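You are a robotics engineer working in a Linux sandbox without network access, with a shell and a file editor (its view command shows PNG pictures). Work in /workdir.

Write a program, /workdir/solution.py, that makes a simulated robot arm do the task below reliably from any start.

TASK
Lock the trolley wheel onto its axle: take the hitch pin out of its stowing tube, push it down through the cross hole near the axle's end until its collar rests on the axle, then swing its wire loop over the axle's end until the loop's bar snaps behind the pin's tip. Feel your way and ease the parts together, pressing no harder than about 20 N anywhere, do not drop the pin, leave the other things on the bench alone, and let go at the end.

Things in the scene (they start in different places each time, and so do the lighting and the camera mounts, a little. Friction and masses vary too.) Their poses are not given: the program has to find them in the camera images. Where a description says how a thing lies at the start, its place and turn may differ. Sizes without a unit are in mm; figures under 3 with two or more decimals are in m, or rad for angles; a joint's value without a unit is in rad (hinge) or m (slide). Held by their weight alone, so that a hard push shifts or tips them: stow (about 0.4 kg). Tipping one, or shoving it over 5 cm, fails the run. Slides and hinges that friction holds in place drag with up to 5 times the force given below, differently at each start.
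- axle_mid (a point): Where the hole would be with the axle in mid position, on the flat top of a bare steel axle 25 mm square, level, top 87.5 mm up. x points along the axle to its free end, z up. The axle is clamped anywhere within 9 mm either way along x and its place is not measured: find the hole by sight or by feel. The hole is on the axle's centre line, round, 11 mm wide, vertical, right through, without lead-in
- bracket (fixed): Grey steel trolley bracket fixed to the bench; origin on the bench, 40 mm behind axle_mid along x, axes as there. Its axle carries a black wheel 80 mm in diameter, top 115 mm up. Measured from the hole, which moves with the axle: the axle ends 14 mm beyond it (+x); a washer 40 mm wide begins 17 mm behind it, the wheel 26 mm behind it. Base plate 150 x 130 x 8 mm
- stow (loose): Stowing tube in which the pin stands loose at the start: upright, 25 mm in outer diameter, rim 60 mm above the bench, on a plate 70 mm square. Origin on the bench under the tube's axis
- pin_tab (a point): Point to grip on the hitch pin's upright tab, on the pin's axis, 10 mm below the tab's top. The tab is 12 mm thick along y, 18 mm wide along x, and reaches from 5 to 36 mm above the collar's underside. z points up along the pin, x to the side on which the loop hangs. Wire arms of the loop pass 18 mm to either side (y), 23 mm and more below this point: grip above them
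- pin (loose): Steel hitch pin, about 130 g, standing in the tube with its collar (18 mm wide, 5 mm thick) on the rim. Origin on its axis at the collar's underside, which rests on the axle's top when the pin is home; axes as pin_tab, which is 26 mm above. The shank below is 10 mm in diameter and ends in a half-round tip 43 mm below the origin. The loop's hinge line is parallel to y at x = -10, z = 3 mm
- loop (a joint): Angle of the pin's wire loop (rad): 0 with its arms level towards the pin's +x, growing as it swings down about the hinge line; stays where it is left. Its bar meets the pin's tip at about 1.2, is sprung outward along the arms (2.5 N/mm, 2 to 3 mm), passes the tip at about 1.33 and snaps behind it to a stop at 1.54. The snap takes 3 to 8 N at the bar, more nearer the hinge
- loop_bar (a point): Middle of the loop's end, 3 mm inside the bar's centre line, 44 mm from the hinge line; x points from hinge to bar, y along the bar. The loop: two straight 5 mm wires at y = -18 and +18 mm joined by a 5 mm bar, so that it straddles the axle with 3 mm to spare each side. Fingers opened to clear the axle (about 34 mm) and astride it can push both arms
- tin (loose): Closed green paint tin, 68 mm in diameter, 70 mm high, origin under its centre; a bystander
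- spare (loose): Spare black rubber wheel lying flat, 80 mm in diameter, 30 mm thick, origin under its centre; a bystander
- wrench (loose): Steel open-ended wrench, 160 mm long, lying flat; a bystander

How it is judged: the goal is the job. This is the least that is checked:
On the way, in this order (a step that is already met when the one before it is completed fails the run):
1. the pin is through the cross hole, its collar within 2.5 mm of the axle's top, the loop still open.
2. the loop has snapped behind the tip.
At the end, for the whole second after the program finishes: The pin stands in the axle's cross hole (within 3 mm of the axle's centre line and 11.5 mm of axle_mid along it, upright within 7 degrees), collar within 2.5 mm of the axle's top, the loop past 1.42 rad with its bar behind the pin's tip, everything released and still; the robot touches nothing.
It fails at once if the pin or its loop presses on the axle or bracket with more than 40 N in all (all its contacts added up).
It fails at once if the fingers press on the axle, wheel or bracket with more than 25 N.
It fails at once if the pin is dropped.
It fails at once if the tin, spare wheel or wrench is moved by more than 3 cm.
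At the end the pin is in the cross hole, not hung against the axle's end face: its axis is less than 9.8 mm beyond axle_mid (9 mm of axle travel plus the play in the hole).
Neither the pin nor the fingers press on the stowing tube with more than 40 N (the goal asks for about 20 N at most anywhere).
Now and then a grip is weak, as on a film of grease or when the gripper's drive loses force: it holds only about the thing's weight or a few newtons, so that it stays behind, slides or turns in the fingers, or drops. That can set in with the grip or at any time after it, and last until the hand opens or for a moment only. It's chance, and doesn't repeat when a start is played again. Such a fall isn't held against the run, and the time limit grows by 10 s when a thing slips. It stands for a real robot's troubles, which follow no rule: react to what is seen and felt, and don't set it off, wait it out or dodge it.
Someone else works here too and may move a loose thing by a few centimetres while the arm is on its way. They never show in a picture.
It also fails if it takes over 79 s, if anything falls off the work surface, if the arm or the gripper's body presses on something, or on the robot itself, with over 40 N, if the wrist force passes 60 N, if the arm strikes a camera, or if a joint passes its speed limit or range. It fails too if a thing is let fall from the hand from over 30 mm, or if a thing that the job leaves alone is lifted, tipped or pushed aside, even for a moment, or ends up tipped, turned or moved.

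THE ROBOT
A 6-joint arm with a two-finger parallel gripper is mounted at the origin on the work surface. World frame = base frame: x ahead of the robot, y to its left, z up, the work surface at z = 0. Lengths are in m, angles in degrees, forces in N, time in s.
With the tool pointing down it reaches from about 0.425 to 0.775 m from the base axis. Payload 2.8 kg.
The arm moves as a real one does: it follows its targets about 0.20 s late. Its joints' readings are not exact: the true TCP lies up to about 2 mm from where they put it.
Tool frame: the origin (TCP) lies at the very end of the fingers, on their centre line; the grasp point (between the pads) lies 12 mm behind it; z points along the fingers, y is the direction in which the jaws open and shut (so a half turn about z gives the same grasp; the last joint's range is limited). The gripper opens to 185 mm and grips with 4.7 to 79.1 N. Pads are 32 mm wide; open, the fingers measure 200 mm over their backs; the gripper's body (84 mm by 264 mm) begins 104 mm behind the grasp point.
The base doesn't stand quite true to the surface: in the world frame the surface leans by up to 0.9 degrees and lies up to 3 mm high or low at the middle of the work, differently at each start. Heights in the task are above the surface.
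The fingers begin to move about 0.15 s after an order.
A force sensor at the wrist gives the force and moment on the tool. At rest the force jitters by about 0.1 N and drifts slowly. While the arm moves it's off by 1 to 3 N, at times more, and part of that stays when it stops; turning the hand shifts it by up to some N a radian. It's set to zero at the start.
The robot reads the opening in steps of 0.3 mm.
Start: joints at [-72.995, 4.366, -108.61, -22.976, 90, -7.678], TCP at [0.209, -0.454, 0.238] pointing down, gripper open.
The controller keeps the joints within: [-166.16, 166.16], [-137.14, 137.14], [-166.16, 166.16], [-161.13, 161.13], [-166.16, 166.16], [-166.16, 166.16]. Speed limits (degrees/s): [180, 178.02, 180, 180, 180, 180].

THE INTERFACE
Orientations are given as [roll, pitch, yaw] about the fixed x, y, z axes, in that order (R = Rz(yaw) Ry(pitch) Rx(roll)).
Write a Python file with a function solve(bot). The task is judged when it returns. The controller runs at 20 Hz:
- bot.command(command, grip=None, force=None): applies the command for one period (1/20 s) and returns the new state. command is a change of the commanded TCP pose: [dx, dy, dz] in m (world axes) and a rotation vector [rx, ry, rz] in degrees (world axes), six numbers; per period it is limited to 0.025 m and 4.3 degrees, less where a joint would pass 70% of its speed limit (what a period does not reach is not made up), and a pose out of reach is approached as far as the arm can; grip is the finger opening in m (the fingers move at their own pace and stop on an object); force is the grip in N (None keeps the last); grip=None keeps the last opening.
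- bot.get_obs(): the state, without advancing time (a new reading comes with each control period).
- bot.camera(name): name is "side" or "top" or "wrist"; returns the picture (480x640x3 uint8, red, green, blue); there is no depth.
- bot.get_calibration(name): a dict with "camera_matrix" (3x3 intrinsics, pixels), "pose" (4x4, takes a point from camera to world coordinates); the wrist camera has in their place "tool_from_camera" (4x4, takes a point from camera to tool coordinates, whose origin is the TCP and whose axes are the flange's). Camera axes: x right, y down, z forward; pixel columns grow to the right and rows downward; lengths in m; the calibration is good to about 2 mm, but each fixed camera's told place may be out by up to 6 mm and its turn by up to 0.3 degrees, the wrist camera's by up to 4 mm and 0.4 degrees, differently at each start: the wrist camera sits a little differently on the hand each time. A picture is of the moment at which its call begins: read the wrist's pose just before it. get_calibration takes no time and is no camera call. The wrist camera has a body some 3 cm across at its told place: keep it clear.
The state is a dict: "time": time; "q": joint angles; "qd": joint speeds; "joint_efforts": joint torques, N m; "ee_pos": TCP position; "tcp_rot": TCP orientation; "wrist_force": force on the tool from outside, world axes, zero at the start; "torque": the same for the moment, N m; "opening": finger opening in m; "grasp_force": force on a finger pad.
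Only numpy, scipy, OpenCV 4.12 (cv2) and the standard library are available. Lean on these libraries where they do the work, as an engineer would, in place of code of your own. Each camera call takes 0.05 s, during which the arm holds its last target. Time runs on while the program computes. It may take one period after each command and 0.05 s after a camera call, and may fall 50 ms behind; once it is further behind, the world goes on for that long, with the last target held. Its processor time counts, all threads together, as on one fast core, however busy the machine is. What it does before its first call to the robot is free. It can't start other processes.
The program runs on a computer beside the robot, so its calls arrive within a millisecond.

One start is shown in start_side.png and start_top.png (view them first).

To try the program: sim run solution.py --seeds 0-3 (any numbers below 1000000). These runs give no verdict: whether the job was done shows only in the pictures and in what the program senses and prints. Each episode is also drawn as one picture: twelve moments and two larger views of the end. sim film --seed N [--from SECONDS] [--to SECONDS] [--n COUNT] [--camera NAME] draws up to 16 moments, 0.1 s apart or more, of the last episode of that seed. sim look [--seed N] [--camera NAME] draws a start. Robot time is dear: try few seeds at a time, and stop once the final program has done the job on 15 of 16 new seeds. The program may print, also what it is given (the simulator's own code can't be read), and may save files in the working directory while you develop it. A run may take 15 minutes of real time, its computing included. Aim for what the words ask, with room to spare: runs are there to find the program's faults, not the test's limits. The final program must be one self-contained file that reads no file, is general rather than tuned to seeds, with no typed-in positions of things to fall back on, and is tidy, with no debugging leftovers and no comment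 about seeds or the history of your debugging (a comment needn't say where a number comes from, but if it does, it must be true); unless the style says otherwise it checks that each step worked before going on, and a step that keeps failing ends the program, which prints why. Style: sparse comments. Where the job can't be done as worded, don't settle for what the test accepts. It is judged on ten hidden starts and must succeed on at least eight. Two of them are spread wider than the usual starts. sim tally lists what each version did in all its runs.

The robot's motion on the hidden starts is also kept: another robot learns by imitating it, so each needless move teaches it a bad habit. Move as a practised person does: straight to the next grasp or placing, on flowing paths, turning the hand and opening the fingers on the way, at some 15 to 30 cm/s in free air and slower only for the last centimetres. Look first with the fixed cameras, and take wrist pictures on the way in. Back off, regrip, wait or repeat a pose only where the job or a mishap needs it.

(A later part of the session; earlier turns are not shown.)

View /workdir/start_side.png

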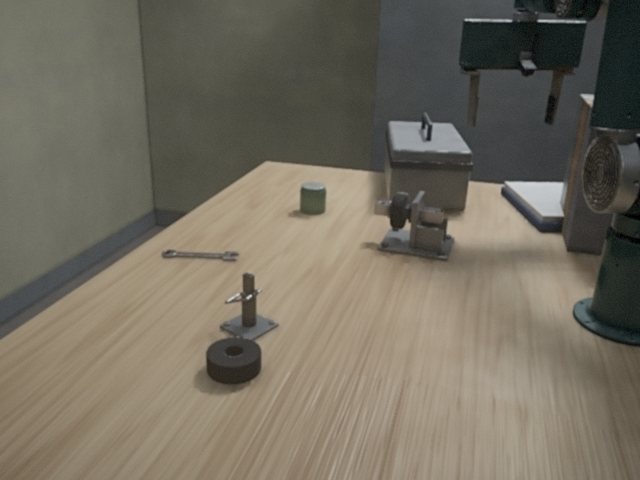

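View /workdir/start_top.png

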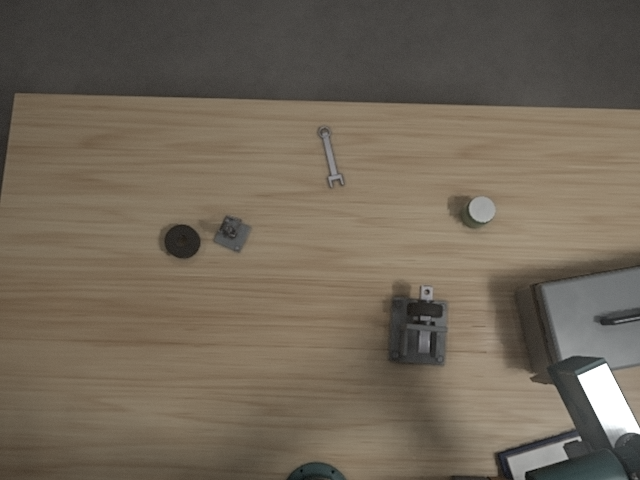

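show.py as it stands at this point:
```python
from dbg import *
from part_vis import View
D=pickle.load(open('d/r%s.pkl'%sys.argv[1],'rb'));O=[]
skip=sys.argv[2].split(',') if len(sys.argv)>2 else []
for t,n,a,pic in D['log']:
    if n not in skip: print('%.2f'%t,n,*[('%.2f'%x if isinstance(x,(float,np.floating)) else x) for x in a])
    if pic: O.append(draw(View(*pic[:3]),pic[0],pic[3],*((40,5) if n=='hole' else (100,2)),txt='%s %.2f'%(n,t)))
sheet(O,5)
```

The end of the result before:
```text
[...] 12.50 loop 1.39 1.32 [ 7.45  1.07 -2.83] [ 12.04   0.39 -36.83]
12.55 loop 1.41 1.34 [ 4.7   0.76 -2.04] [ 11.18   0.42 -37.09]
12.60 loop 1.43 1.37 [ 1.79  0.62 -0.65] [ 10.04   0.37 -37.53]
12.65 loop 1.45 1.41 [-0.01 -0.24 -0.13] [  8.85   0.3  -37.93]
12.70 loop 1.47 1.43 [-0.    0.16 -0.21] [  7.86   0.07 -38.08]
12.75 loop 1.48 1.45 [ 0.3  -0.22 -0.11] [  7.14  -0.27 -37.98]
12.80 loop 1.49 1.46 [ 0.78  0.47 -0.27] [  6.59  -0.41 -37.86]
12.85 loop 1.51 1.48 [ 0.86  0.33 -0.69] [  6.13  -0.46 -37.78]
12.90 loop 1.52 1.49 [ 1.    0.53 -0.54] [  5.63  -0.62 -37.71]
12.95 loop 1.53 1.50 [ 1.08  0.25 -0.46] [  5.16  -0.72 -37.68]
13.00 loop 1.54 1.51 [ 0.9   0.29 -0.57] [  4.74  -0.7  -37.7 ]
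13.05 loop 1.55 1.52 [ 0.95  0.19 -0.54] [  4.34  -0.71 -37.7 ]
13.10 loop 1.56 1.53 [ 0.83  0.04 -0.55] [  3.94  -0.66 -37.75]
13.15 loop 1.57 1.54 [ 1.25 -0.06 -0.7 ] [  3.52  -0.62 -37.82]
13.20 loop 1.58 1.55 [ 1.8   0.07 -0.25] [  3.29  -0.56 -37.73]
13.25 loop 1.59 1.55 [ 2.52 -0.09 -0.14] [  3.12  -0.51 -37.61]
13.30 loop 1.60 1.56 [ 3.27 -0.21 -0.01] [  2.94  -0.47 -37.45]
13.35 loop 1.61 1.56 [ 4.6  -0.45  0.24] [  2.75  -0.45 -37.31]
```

View /workdir/m.png

```bash
cd /workdir; cp m.png m2.png; python3 show.py 3 stow,loop
```

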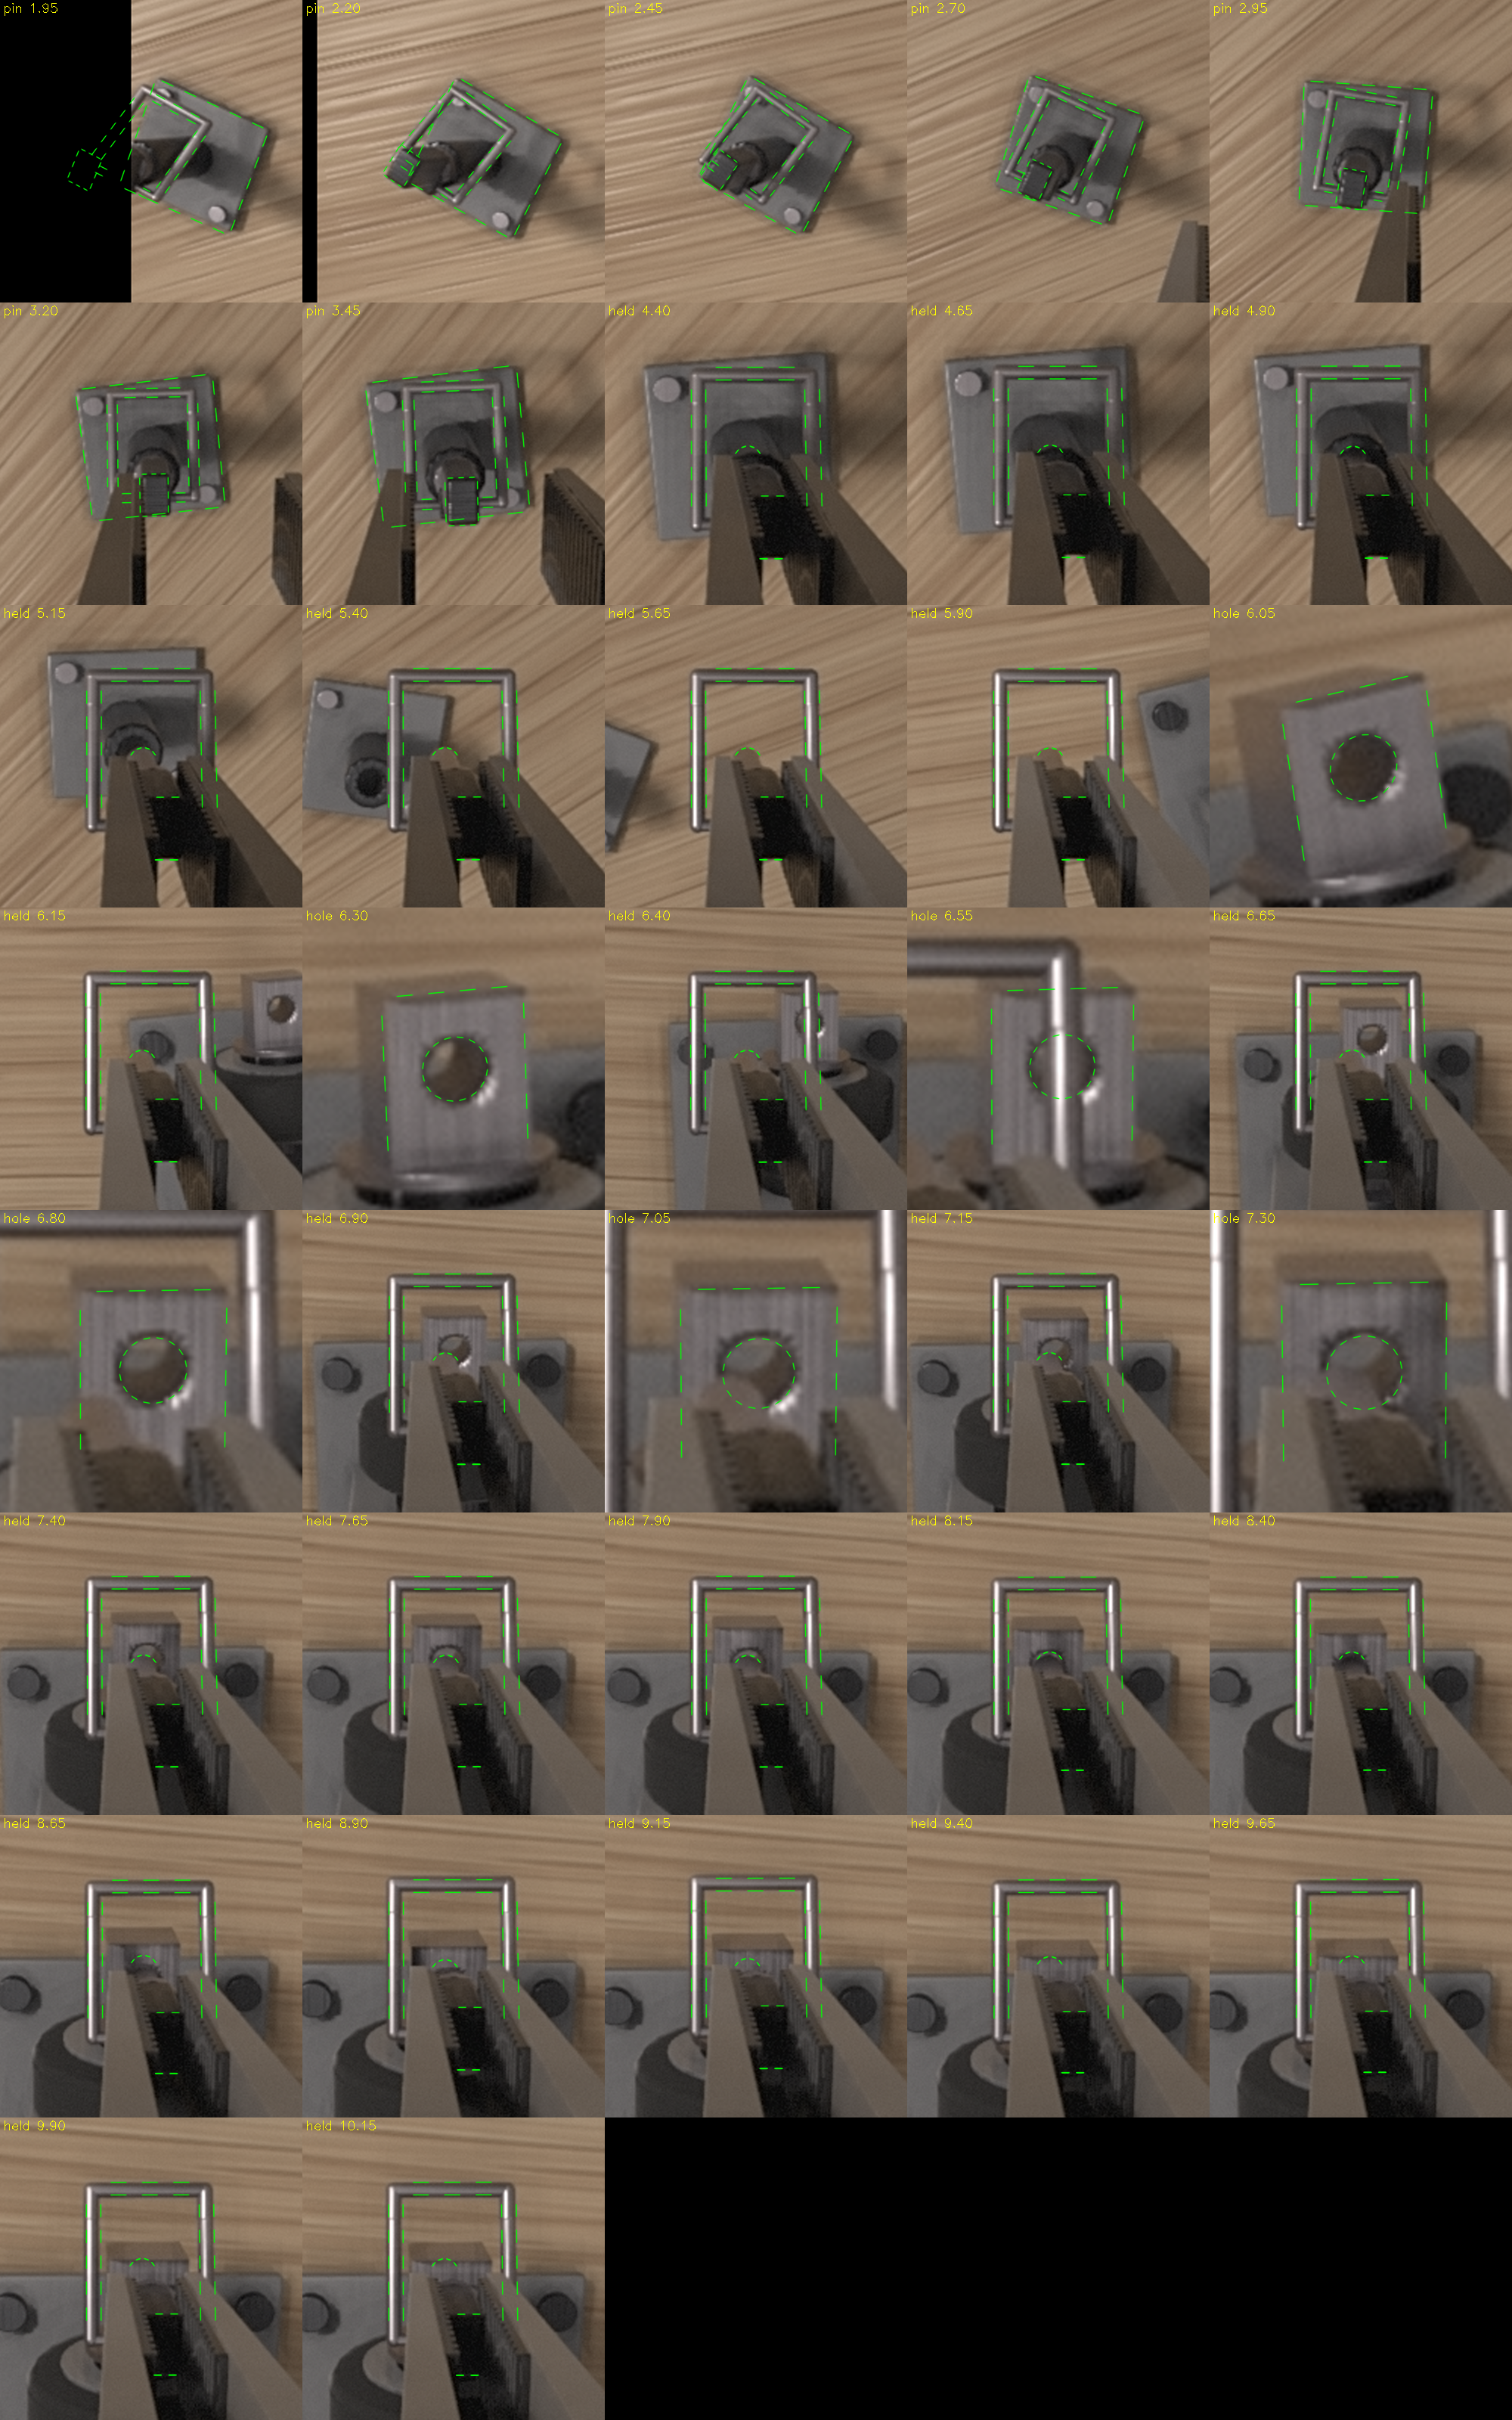

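```text
0.00 survey [582.37 192.32  87.5   -0.42] [ 441.   -192.     60.     -0.26]
1.15 cal [ 3.82  0.89 -1.25 -0.  ] 1.78
1.40 pin [ 436.18 -195.55   58.62   -0.31    0.5    -0.36    0.08    0.07] 0.47
1.65 pin [ 435.52 -194.92   56.46   -0.43    0.32   -0.33    0.14    0.28] 0.47
1.90 pin [ 435.81 -194.82   56.36   -0.42    0.42   -0.33    0.2     0.22] 0.47
2.15 pin [ 436.02 -195.1    56.21   -0.42    0.43   -0.33    0.17    0.32] 0.54
2.85 close
3.20 gripped [  1.77  -1.07 -14.72] 11.86 19.94
3.25 held [  1.48  -0.08 -14.75   0.     0.45] 0.48 [  1.12  -0.12 -15.76   0.01   0.43] 0.49 0.58
3.50 held [  1.57  -0.16 -14.8    0.     0.46] 0.50 [  1.38  -0.17 -15.39  -0.     0.46] 0.50 0.57
3.75 held [  1.75  -0.28 -14.83  -0.     0.47] 0.40 [ 2.33 -0.14 -9.28  0.02  0.43] 0.48 0.52
4.00 held [  1.35  -0.07 -14.64   0.     0.45] 0.70 [  1.99  -0.   -12.76   0.01   0.46] 0.72 0.72
4.25 held [  1.26  -0.12 -14.6    0.     0.44] 0.87 [  1.63  -0.04 -13.55   0.01   0.44] 0.88 0.82
4.50 held [  1.21  -0.12 -14.49   0.     0.43] 1.01 [  1.77  -0.04 -12.52   0.01   0.44] 1.04 0.95
4.75 held [  1.24  -0.18 -14.4    0.     0.42] 1.00 [  1.7   -0.12 -12.87   0.01   0.44] 1.02 0.92
5.00 held [  1.22  -0.14 -14.27   0.     0.42] 1.03 [  1.64  -0.05 -12.93   0.01   0.43] 1.04 0.92
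5.10 holescan 1.00 0.93 [-6.22 -1.15  0.  ]
5.15 hole [576.02 190.95  88.76  -0.42] 1.22
5.25 held [  1.29  -0.24 -14.4    0.     0.43] 0.94 [  1.46  -0.18 -13.58   0.01   0.43] 0.93 0.88
5.35 holescan 1.00 0.93 [0.53 0.2  0.  ]
5.40 hole [576.12 190.77  89.41  -0.41] 1.09
5.50 held [  1.37  -0.25 -14.31   0.     0.43] 0.89 [  1.67  -0.19 -13.23   0.01   0.44] 0.89 0.77
5.60 holescan 1.00 0.88 [0.5 0.  0. ]
5.65 hole [576.07 191.21  88.71  -0.4 ] 0.95
5.75 held [  1.41  -0.16 -14.38   0.     0.44] 0.89 [  1.53  -0.15 -14.08   0.     0.44] 0.89 0.70
5.85 holescan 0.67 0.73 [-1.  0.  0.]
5.90 hole [575.96 191.48  88.21  -0.39] 0.83
6.00 held [  1.47  -0.13 -14.31   0.     0.44] 0.76 [  1.87  -0.06 -12.61   0.01   0.45] 0.77 0.58
6.10 holescan 0.73 0.74 [ 0.  -0.5  0. ]
6.15 hole [576.1  190.97  89.53  -0.39] 0.69
6.20 insert
6.20 ins -25.96 -7.82 [0.89 0.25 0.73] [1.26 0.73] [ -1.82   2.03 -18.14]
6.25 held [  1.34  -0.16 -14.17   0.01   0.42] 0.69 [  2.04  -0.15 -11.7    0.01   0.45] 0.73 0.63
6.25 ins -21.41 -6.81 [ 0.12 -0.61  0.12] [0.97 1.35] [ -1.73   1.25 -14.6 ]
6.35 holescan 0.67 0.68 [1.5 0.  0. ]
6.35 ins -12.59 -4.70 [-0.25  0.44 -0.91] [-0.82  1.63] [-0.24  0.49 -7.88]
6.40 hole [576.34 190.77  91.04  -0.38] 0.59
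6.40 ins -8.54 -2.43 [-0.41 -0.56 -0.63] [-1.35  1.87] [ 0.1   0.27 -6.11]
6.45 ins -6.98 -1.93 [ 0.02 -0.28 -0.14] [-1.16  1.92] [ 0.13 -0.   -5.05]
6.50 held [  1.53  -0.18 -14.03   0.     0.41] 0.68 [  1.92  -0.15 -12.45   0.01   0.43] 0.70 0.66
6.50 ins -5.98 -1.55 [-0.1  -0.19 -0.11] [-0.86  1.91] [ 0.09 -0.24 -4.43]
6.60 holescan 0.57 0.53 [ 1.  -0.5  0. ]
6.60 ins -4.21 -0.55 [-0.08 -0.14 -0.03] [-0.73  1.92] [ 0.14 -0.65 -3.66]
6.65 hole [576.58 190.75  92.02  -0.38] 0.57
6.65 ins -2.62 0.93 [ 0.08  0.07 -0.08] [-0.92  1.95] [ 0.15 -0.85 -3.54]
6.70 ins -2.01 1.43 [0.4  0.27 0.06] [-0.86  1.96] [ 0.25 -1.04 -3.44]
6.75 held [  1.29  -0.22 -13.95   0.01   0.42] 0.60 [  1.76  -0.16 -12.1    0.01   0.43] 0.63 0.52
6.75 ins -1.50 1.83 [0.53 0.36 0.22] [-0.93  2.  ] [ 0.34 -1.24 -3.33]
6.85 ins -0.21 2.80 [0.38 0.12 0.38] [-1.02  2.  ] [ 0.65 -1.62 -3.  ]
6.90 ins 0.33 3.27 [0.13 0.23 0.32] [-1.03  1.99] [ 0.74 -1.79 -2.93]
6.95 ins 0.82 3.75 [0.23 0.29 0.25] [-0.93  2.02] [ 0.74 -1.98 -2.93]
7.00 held [  1.51  -0.19 -13.96   0.01   0.41] 0.65 [  1.88  -0.12 -12.66   0.01   0.42] 0.66 0.69
7.00 ins 1.30 4.19 [0.32 0.37 0.29] [-0.76  1.85] [ 0.71 -2.01 -2.89]
7.10 ins 2.40 5.14 [0.05 0.21 0.25] [-0.49  0.87] [ 0.55 -1.39 -2.74]
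7.15 ins 2.90 5.63 [0.31 0.35 0.48] [-0.34  0.46] [ 0.46 -1.09 -2.73]
7.20 ins 3.33 6.09 [0.15 0.13 0.41] [-0.14  0.05] [ 0.31 -0.74 -2.76]
7.25 held [  2.18  -0.12 -13.96   0.     0.41] 0.85 [  2.21  -0.05 -13.07  -0.01   0.41] 0.88 0.84
7.25 ins 3.81 6.56 [-0.09  0.15  0.27] [ 0.44 -0.46] [ 0.19 -0.38 -2.75]
7.35 ins 4.85 7.76 [-0.08  0.39  0.14] [ 0.61 -0.98] [-0.24  0.36 -2.9 ]
7.40 ins 5.33 8.63 [0.05 0.28 0.28] [ 0.63 -1.13] [-0.32  0.62 -3.3 ]
7.45 ins 5.81 9.66 [0.18 0.17 0.32] [ 0.69 -1.24] [-0.42  0.86 -3.85]
7.50 held [  1.23  -0.15 -13.85   0.     0.42] 0.80 [  1.81  -0.07 -12.53   0.01   0.41] 0.83 0.70
7.50 ins 6.36 10.83 [0.01 0.44 0.57] [ 0.39 -1.13] [-0.48  1.01 -4.47]
7.60 ins 8.07 13.69 [-1.26  2.69  1.64] [ 0.22 -1.02] [-0.32  1.13 -5.63]
7.65 ins 8.95 15.36 [-1.89  3.    1.61] [ 0.23 -0.97] [-0.34  1.1  -6.41]
7.70 ins 10.14 17.10 [-1.74  3.3   1.1 ] [ 0.24 -0.89] [-0.36  1.05 -6.95]
7.75 held [  1.89  -0.02 -13.99   0.     0.41] 0.72 [  2.36   0.01 -12.13   0.     0.41] 0.74 0.71
7.75 ins 11.79 19.03 [-1.67  3.2   0.73] [ 0.36 -0.86] [-0.3   1.05 -7.24]
7.85 ins 15.23 23.06 [-1.52  2.99  0.63] [ 0.21 -0.87] [-0.21  1.11 -7.84]
7.90 ins 16.74 25.11 [-2.01  2.98  1.11] [ 0.26 -0.86] [-0.26  1.11 -8.37]
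7.95 ins 18.43 27.00 [-2.33  3.14  1.36] [ 0.39 -0.77] [-0.39  1.06 -8.57]
8.00 held [  1.81  -0.   -13.96   0.     0.4 ] 0.61 [  2.13   0.   -14.18  -0.01   0.43] 0.63 0.62
8.00 ins 20.53 28.82 [-1.71  3.31  1.36] [ 0.37 -0.72] [-0.35  1.07 -8.29]
8.10 ins 24.66 32.44 [-0.72  3.33  1.32] [ 0.21 -0.76] [-0.25  1.17 -7.79]
8.15 ins 26.30 33.87 [-1.22  3.24  1.23] [ 0.27 -0.73] [-0.31  1.16 -7.58]
8.20 ins 27.96 35.09 [-1.76  3.41  1.34] [ 0.35 -0.65] [-0.39  1.12 -7.13]
8.25 held [  1.25  -0.08 -13.93   0.     0.42] 0.62 [  1.04  -0.08 -15.32  -0.09   0.42] 0.73 0.53
8.25 ins 29.77 36.07 [-1.56  3.75  0.96] [ 0.06 -0.62] [-0.38  1.21 -6.3 ]
8.35 ins 32.93 37.86 [-0.94  3.89  0.8 ] [-0.04 -0.63] [-0.34  1.32 -4.93]
8.40 ins 34.03 38.46 [-1.16  3.85  0.98] [-0.02 -0.61] [-0.36  1.34 -4.43]
8.45 ins 34.99 38.94 [-1.4   3.6   0.92] [ 0.04 -0.58] [-0.43  1.37 -3.95]
8.50 held [  2.06  -0.06 -13.98   0.     0.41] 0.75 [  2.08  -0.11 -14.92  -0.03   0.44] 0.84 0.78
8.50 ins 35.99 39.36 [-1.46  3.66  0.85] [ 0.31 -0.7 ] [-0.39  1.41 -3.37]
8.60 ins 37.49 40.03 [-0.66  2.14  0.35] [ 0.25 -0.57] [-0.36  1.36 -2.53]
8.65 ins 37.96 40.26 [-0.5   1.55  0.51] [ 0.28 -0.54] [-0.38  1.32 -2.3 ]
8.70 ins 38.37 40.50 [-0.43  1.22  0.47] [ 0.3  -0.52] [-0.4   1.29 -2.12]
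8.75 held [  2.28  -0.11 -13.98  -0.     0.42] 0.83 [  2.18  -0.05 -13.67  -0.02   0.42] 0.88 0.69
8.75 ins 38.75 40.74 [-0.27  0.95  0.18] [ 0.6 -0.6] [-0.41  1.23 -1.99]
8.85 ins 39.32 41.23 [0.06 0.44 0.29] [ 0.61 -0.54] [-0.42  1.16 -1.9 ]
8.90 ins 39.58 41.47 [0.32 0.37 0.21] [ 0.58 -0.52] [-0.4   1.14 -1.89]
8.95 ins 39.85 41.71 [0.23 0.26 0.11] [ 0.51 -0.48] [-0.36  1.09 -1.85]
9.00 held [  2.27  -0.11 -13.96  -0.     0.42] 0.88 [  2.21  -0.07 -13.39  -0.01   0.42] 0.90 0.71
9.00 ins 40.14 41.95 [0.14 0.27 0.24] [ 0.62 -0.59] [-0.33  1.13 -1.81]
9.10 ins 40.72 42.44 [0.23 0.28 0.21] [ 0.49 -0.55] [-0.24  1.08 -1.71]
9.15 ins 40.96 42.68 [0.35 0.04 0.17] [ 0.44 -0.55] [-0.21  1.08 -1.72]
9.20 ins 41.23 42.92 [0.22 0.29 0.08] [ 0.4  -0.55] [-0.19  1.07 -1.69]
9.25 held [  2.19  -0.09 -13.85  -0.     0.41] 0.93 [  2.22  -0.09 -13.4   -0.01   0.42] 0.94 0.72
9.25 ins 41.42 43.11 [ 0.32 -0.02  0.15] [ 0.43 -0.56] [-0.17  1.06 -1.69]
9.35 ins 41.88 43.60 [0.36 0.34 0.26] [ 0.37 -0.21] [-0.14  0.77 -1.71]
9.40 ins 42.14 43.84 [0.15 0.31 0.39] [ 0.33 -0.11] [-0.12  0.68 -1.7 ]
9.45 ins 42.35 44.08 [0.14 0.26 0.22] [0.31 0.02] [-0.12  0.57 -1.73]
9.50 held [  2.16  -0.09 -13.89  -0.     0.42] 0.94 [  2.13  -0.09 -13.69  -0.01   0.41] 0.95 0.74
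9.50 ins 42.59 44.32 [ 0.12 -0.13  0.22] [0.31 0.04] [-0.11  0.55 -1.72]
9.60 ins 43.00 44.80 [-0.16 -0.81  0.38] [0.4  0.09] [-0.21  0.5  -1.8 ]
9.65 ins 43.18 45.04 [-0.42 -1.1   0.67] [0.42 0.08] [-0.24  0.51 -1.85]
9.70 ins 43.38 45.26 [-0.69 -1.41  0.75] [0.44 0.08] [-0.26  0.5  -1.88]
9.75 held [  1.98  -0.09 -13.84  -0.     0.4 ] 0.93 [  2.15  -0.08 -13.22   0.     0.41] 0.94 0.78
9.75 ins 43.60 45.45 [-0.39 -1.48  0.73] [0.32 0.14] [-0.24  0.49 -1.85]
9.85 ins 44.26 45.90 [-0.18 -1.56  0.56] [0.1  0.19] [-0.06  0.45 -1.64]
9.90 ins 44.48 46.13 [-0.28 -1.74  0.63] [0.11 0.2 ] [-0.07  0.45 -1.65]
9.95 ins 44.69 46.36 [-0.36 -1.91  0.55] [0.1  0.22] [-0.06  0.43 -1.67]
10.00 held [  1.95  -0.09 -13.77  -0.     0.4 ] 0.94 [  2.04  -0.08 -13.28   0.     0.4 ] 0.94 0.72
10.00 ins 44.86 46.54 [-0.41 -2.04  0.83] [0.06 0.24] [-0.08  0.43 -1.68]
10.10 ins 45.32 46.98 [-0.23 -2.27  0.52] [0.08 0.26] [-0.09  0.42 -1.66]
10.15 ins 45.53 47.21 [-0.3  -2.47  0.65] [0.06 0.26] [-0.07  0.42 -1.68]
10.20 ins 45.78 47.44 [-0.45 -2.68  0.87] [0.04 0.26] [-0.05  0.42 -1.66]
10.25 held [  1.8   -0.09 -13.69  -0.     0.39] 0.94 [  1.85  -0.08 -12.46   0.     0.41] 0.95 0.74
10.25 ins 45.94 47.59 [-0.35 -2.91  0.71] [-0.08  0.3 ] [-0.06  0.43 -1.65]
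10.35 ins 46.14 48.04 [-3.27 -4.14  5.28] [0.12 0.34] [-0.23  0.4  -1.89]
10.35 seat 46.14 [0.12 0.34] [  1.91  -0.09 -13.75  -0.  ]
```

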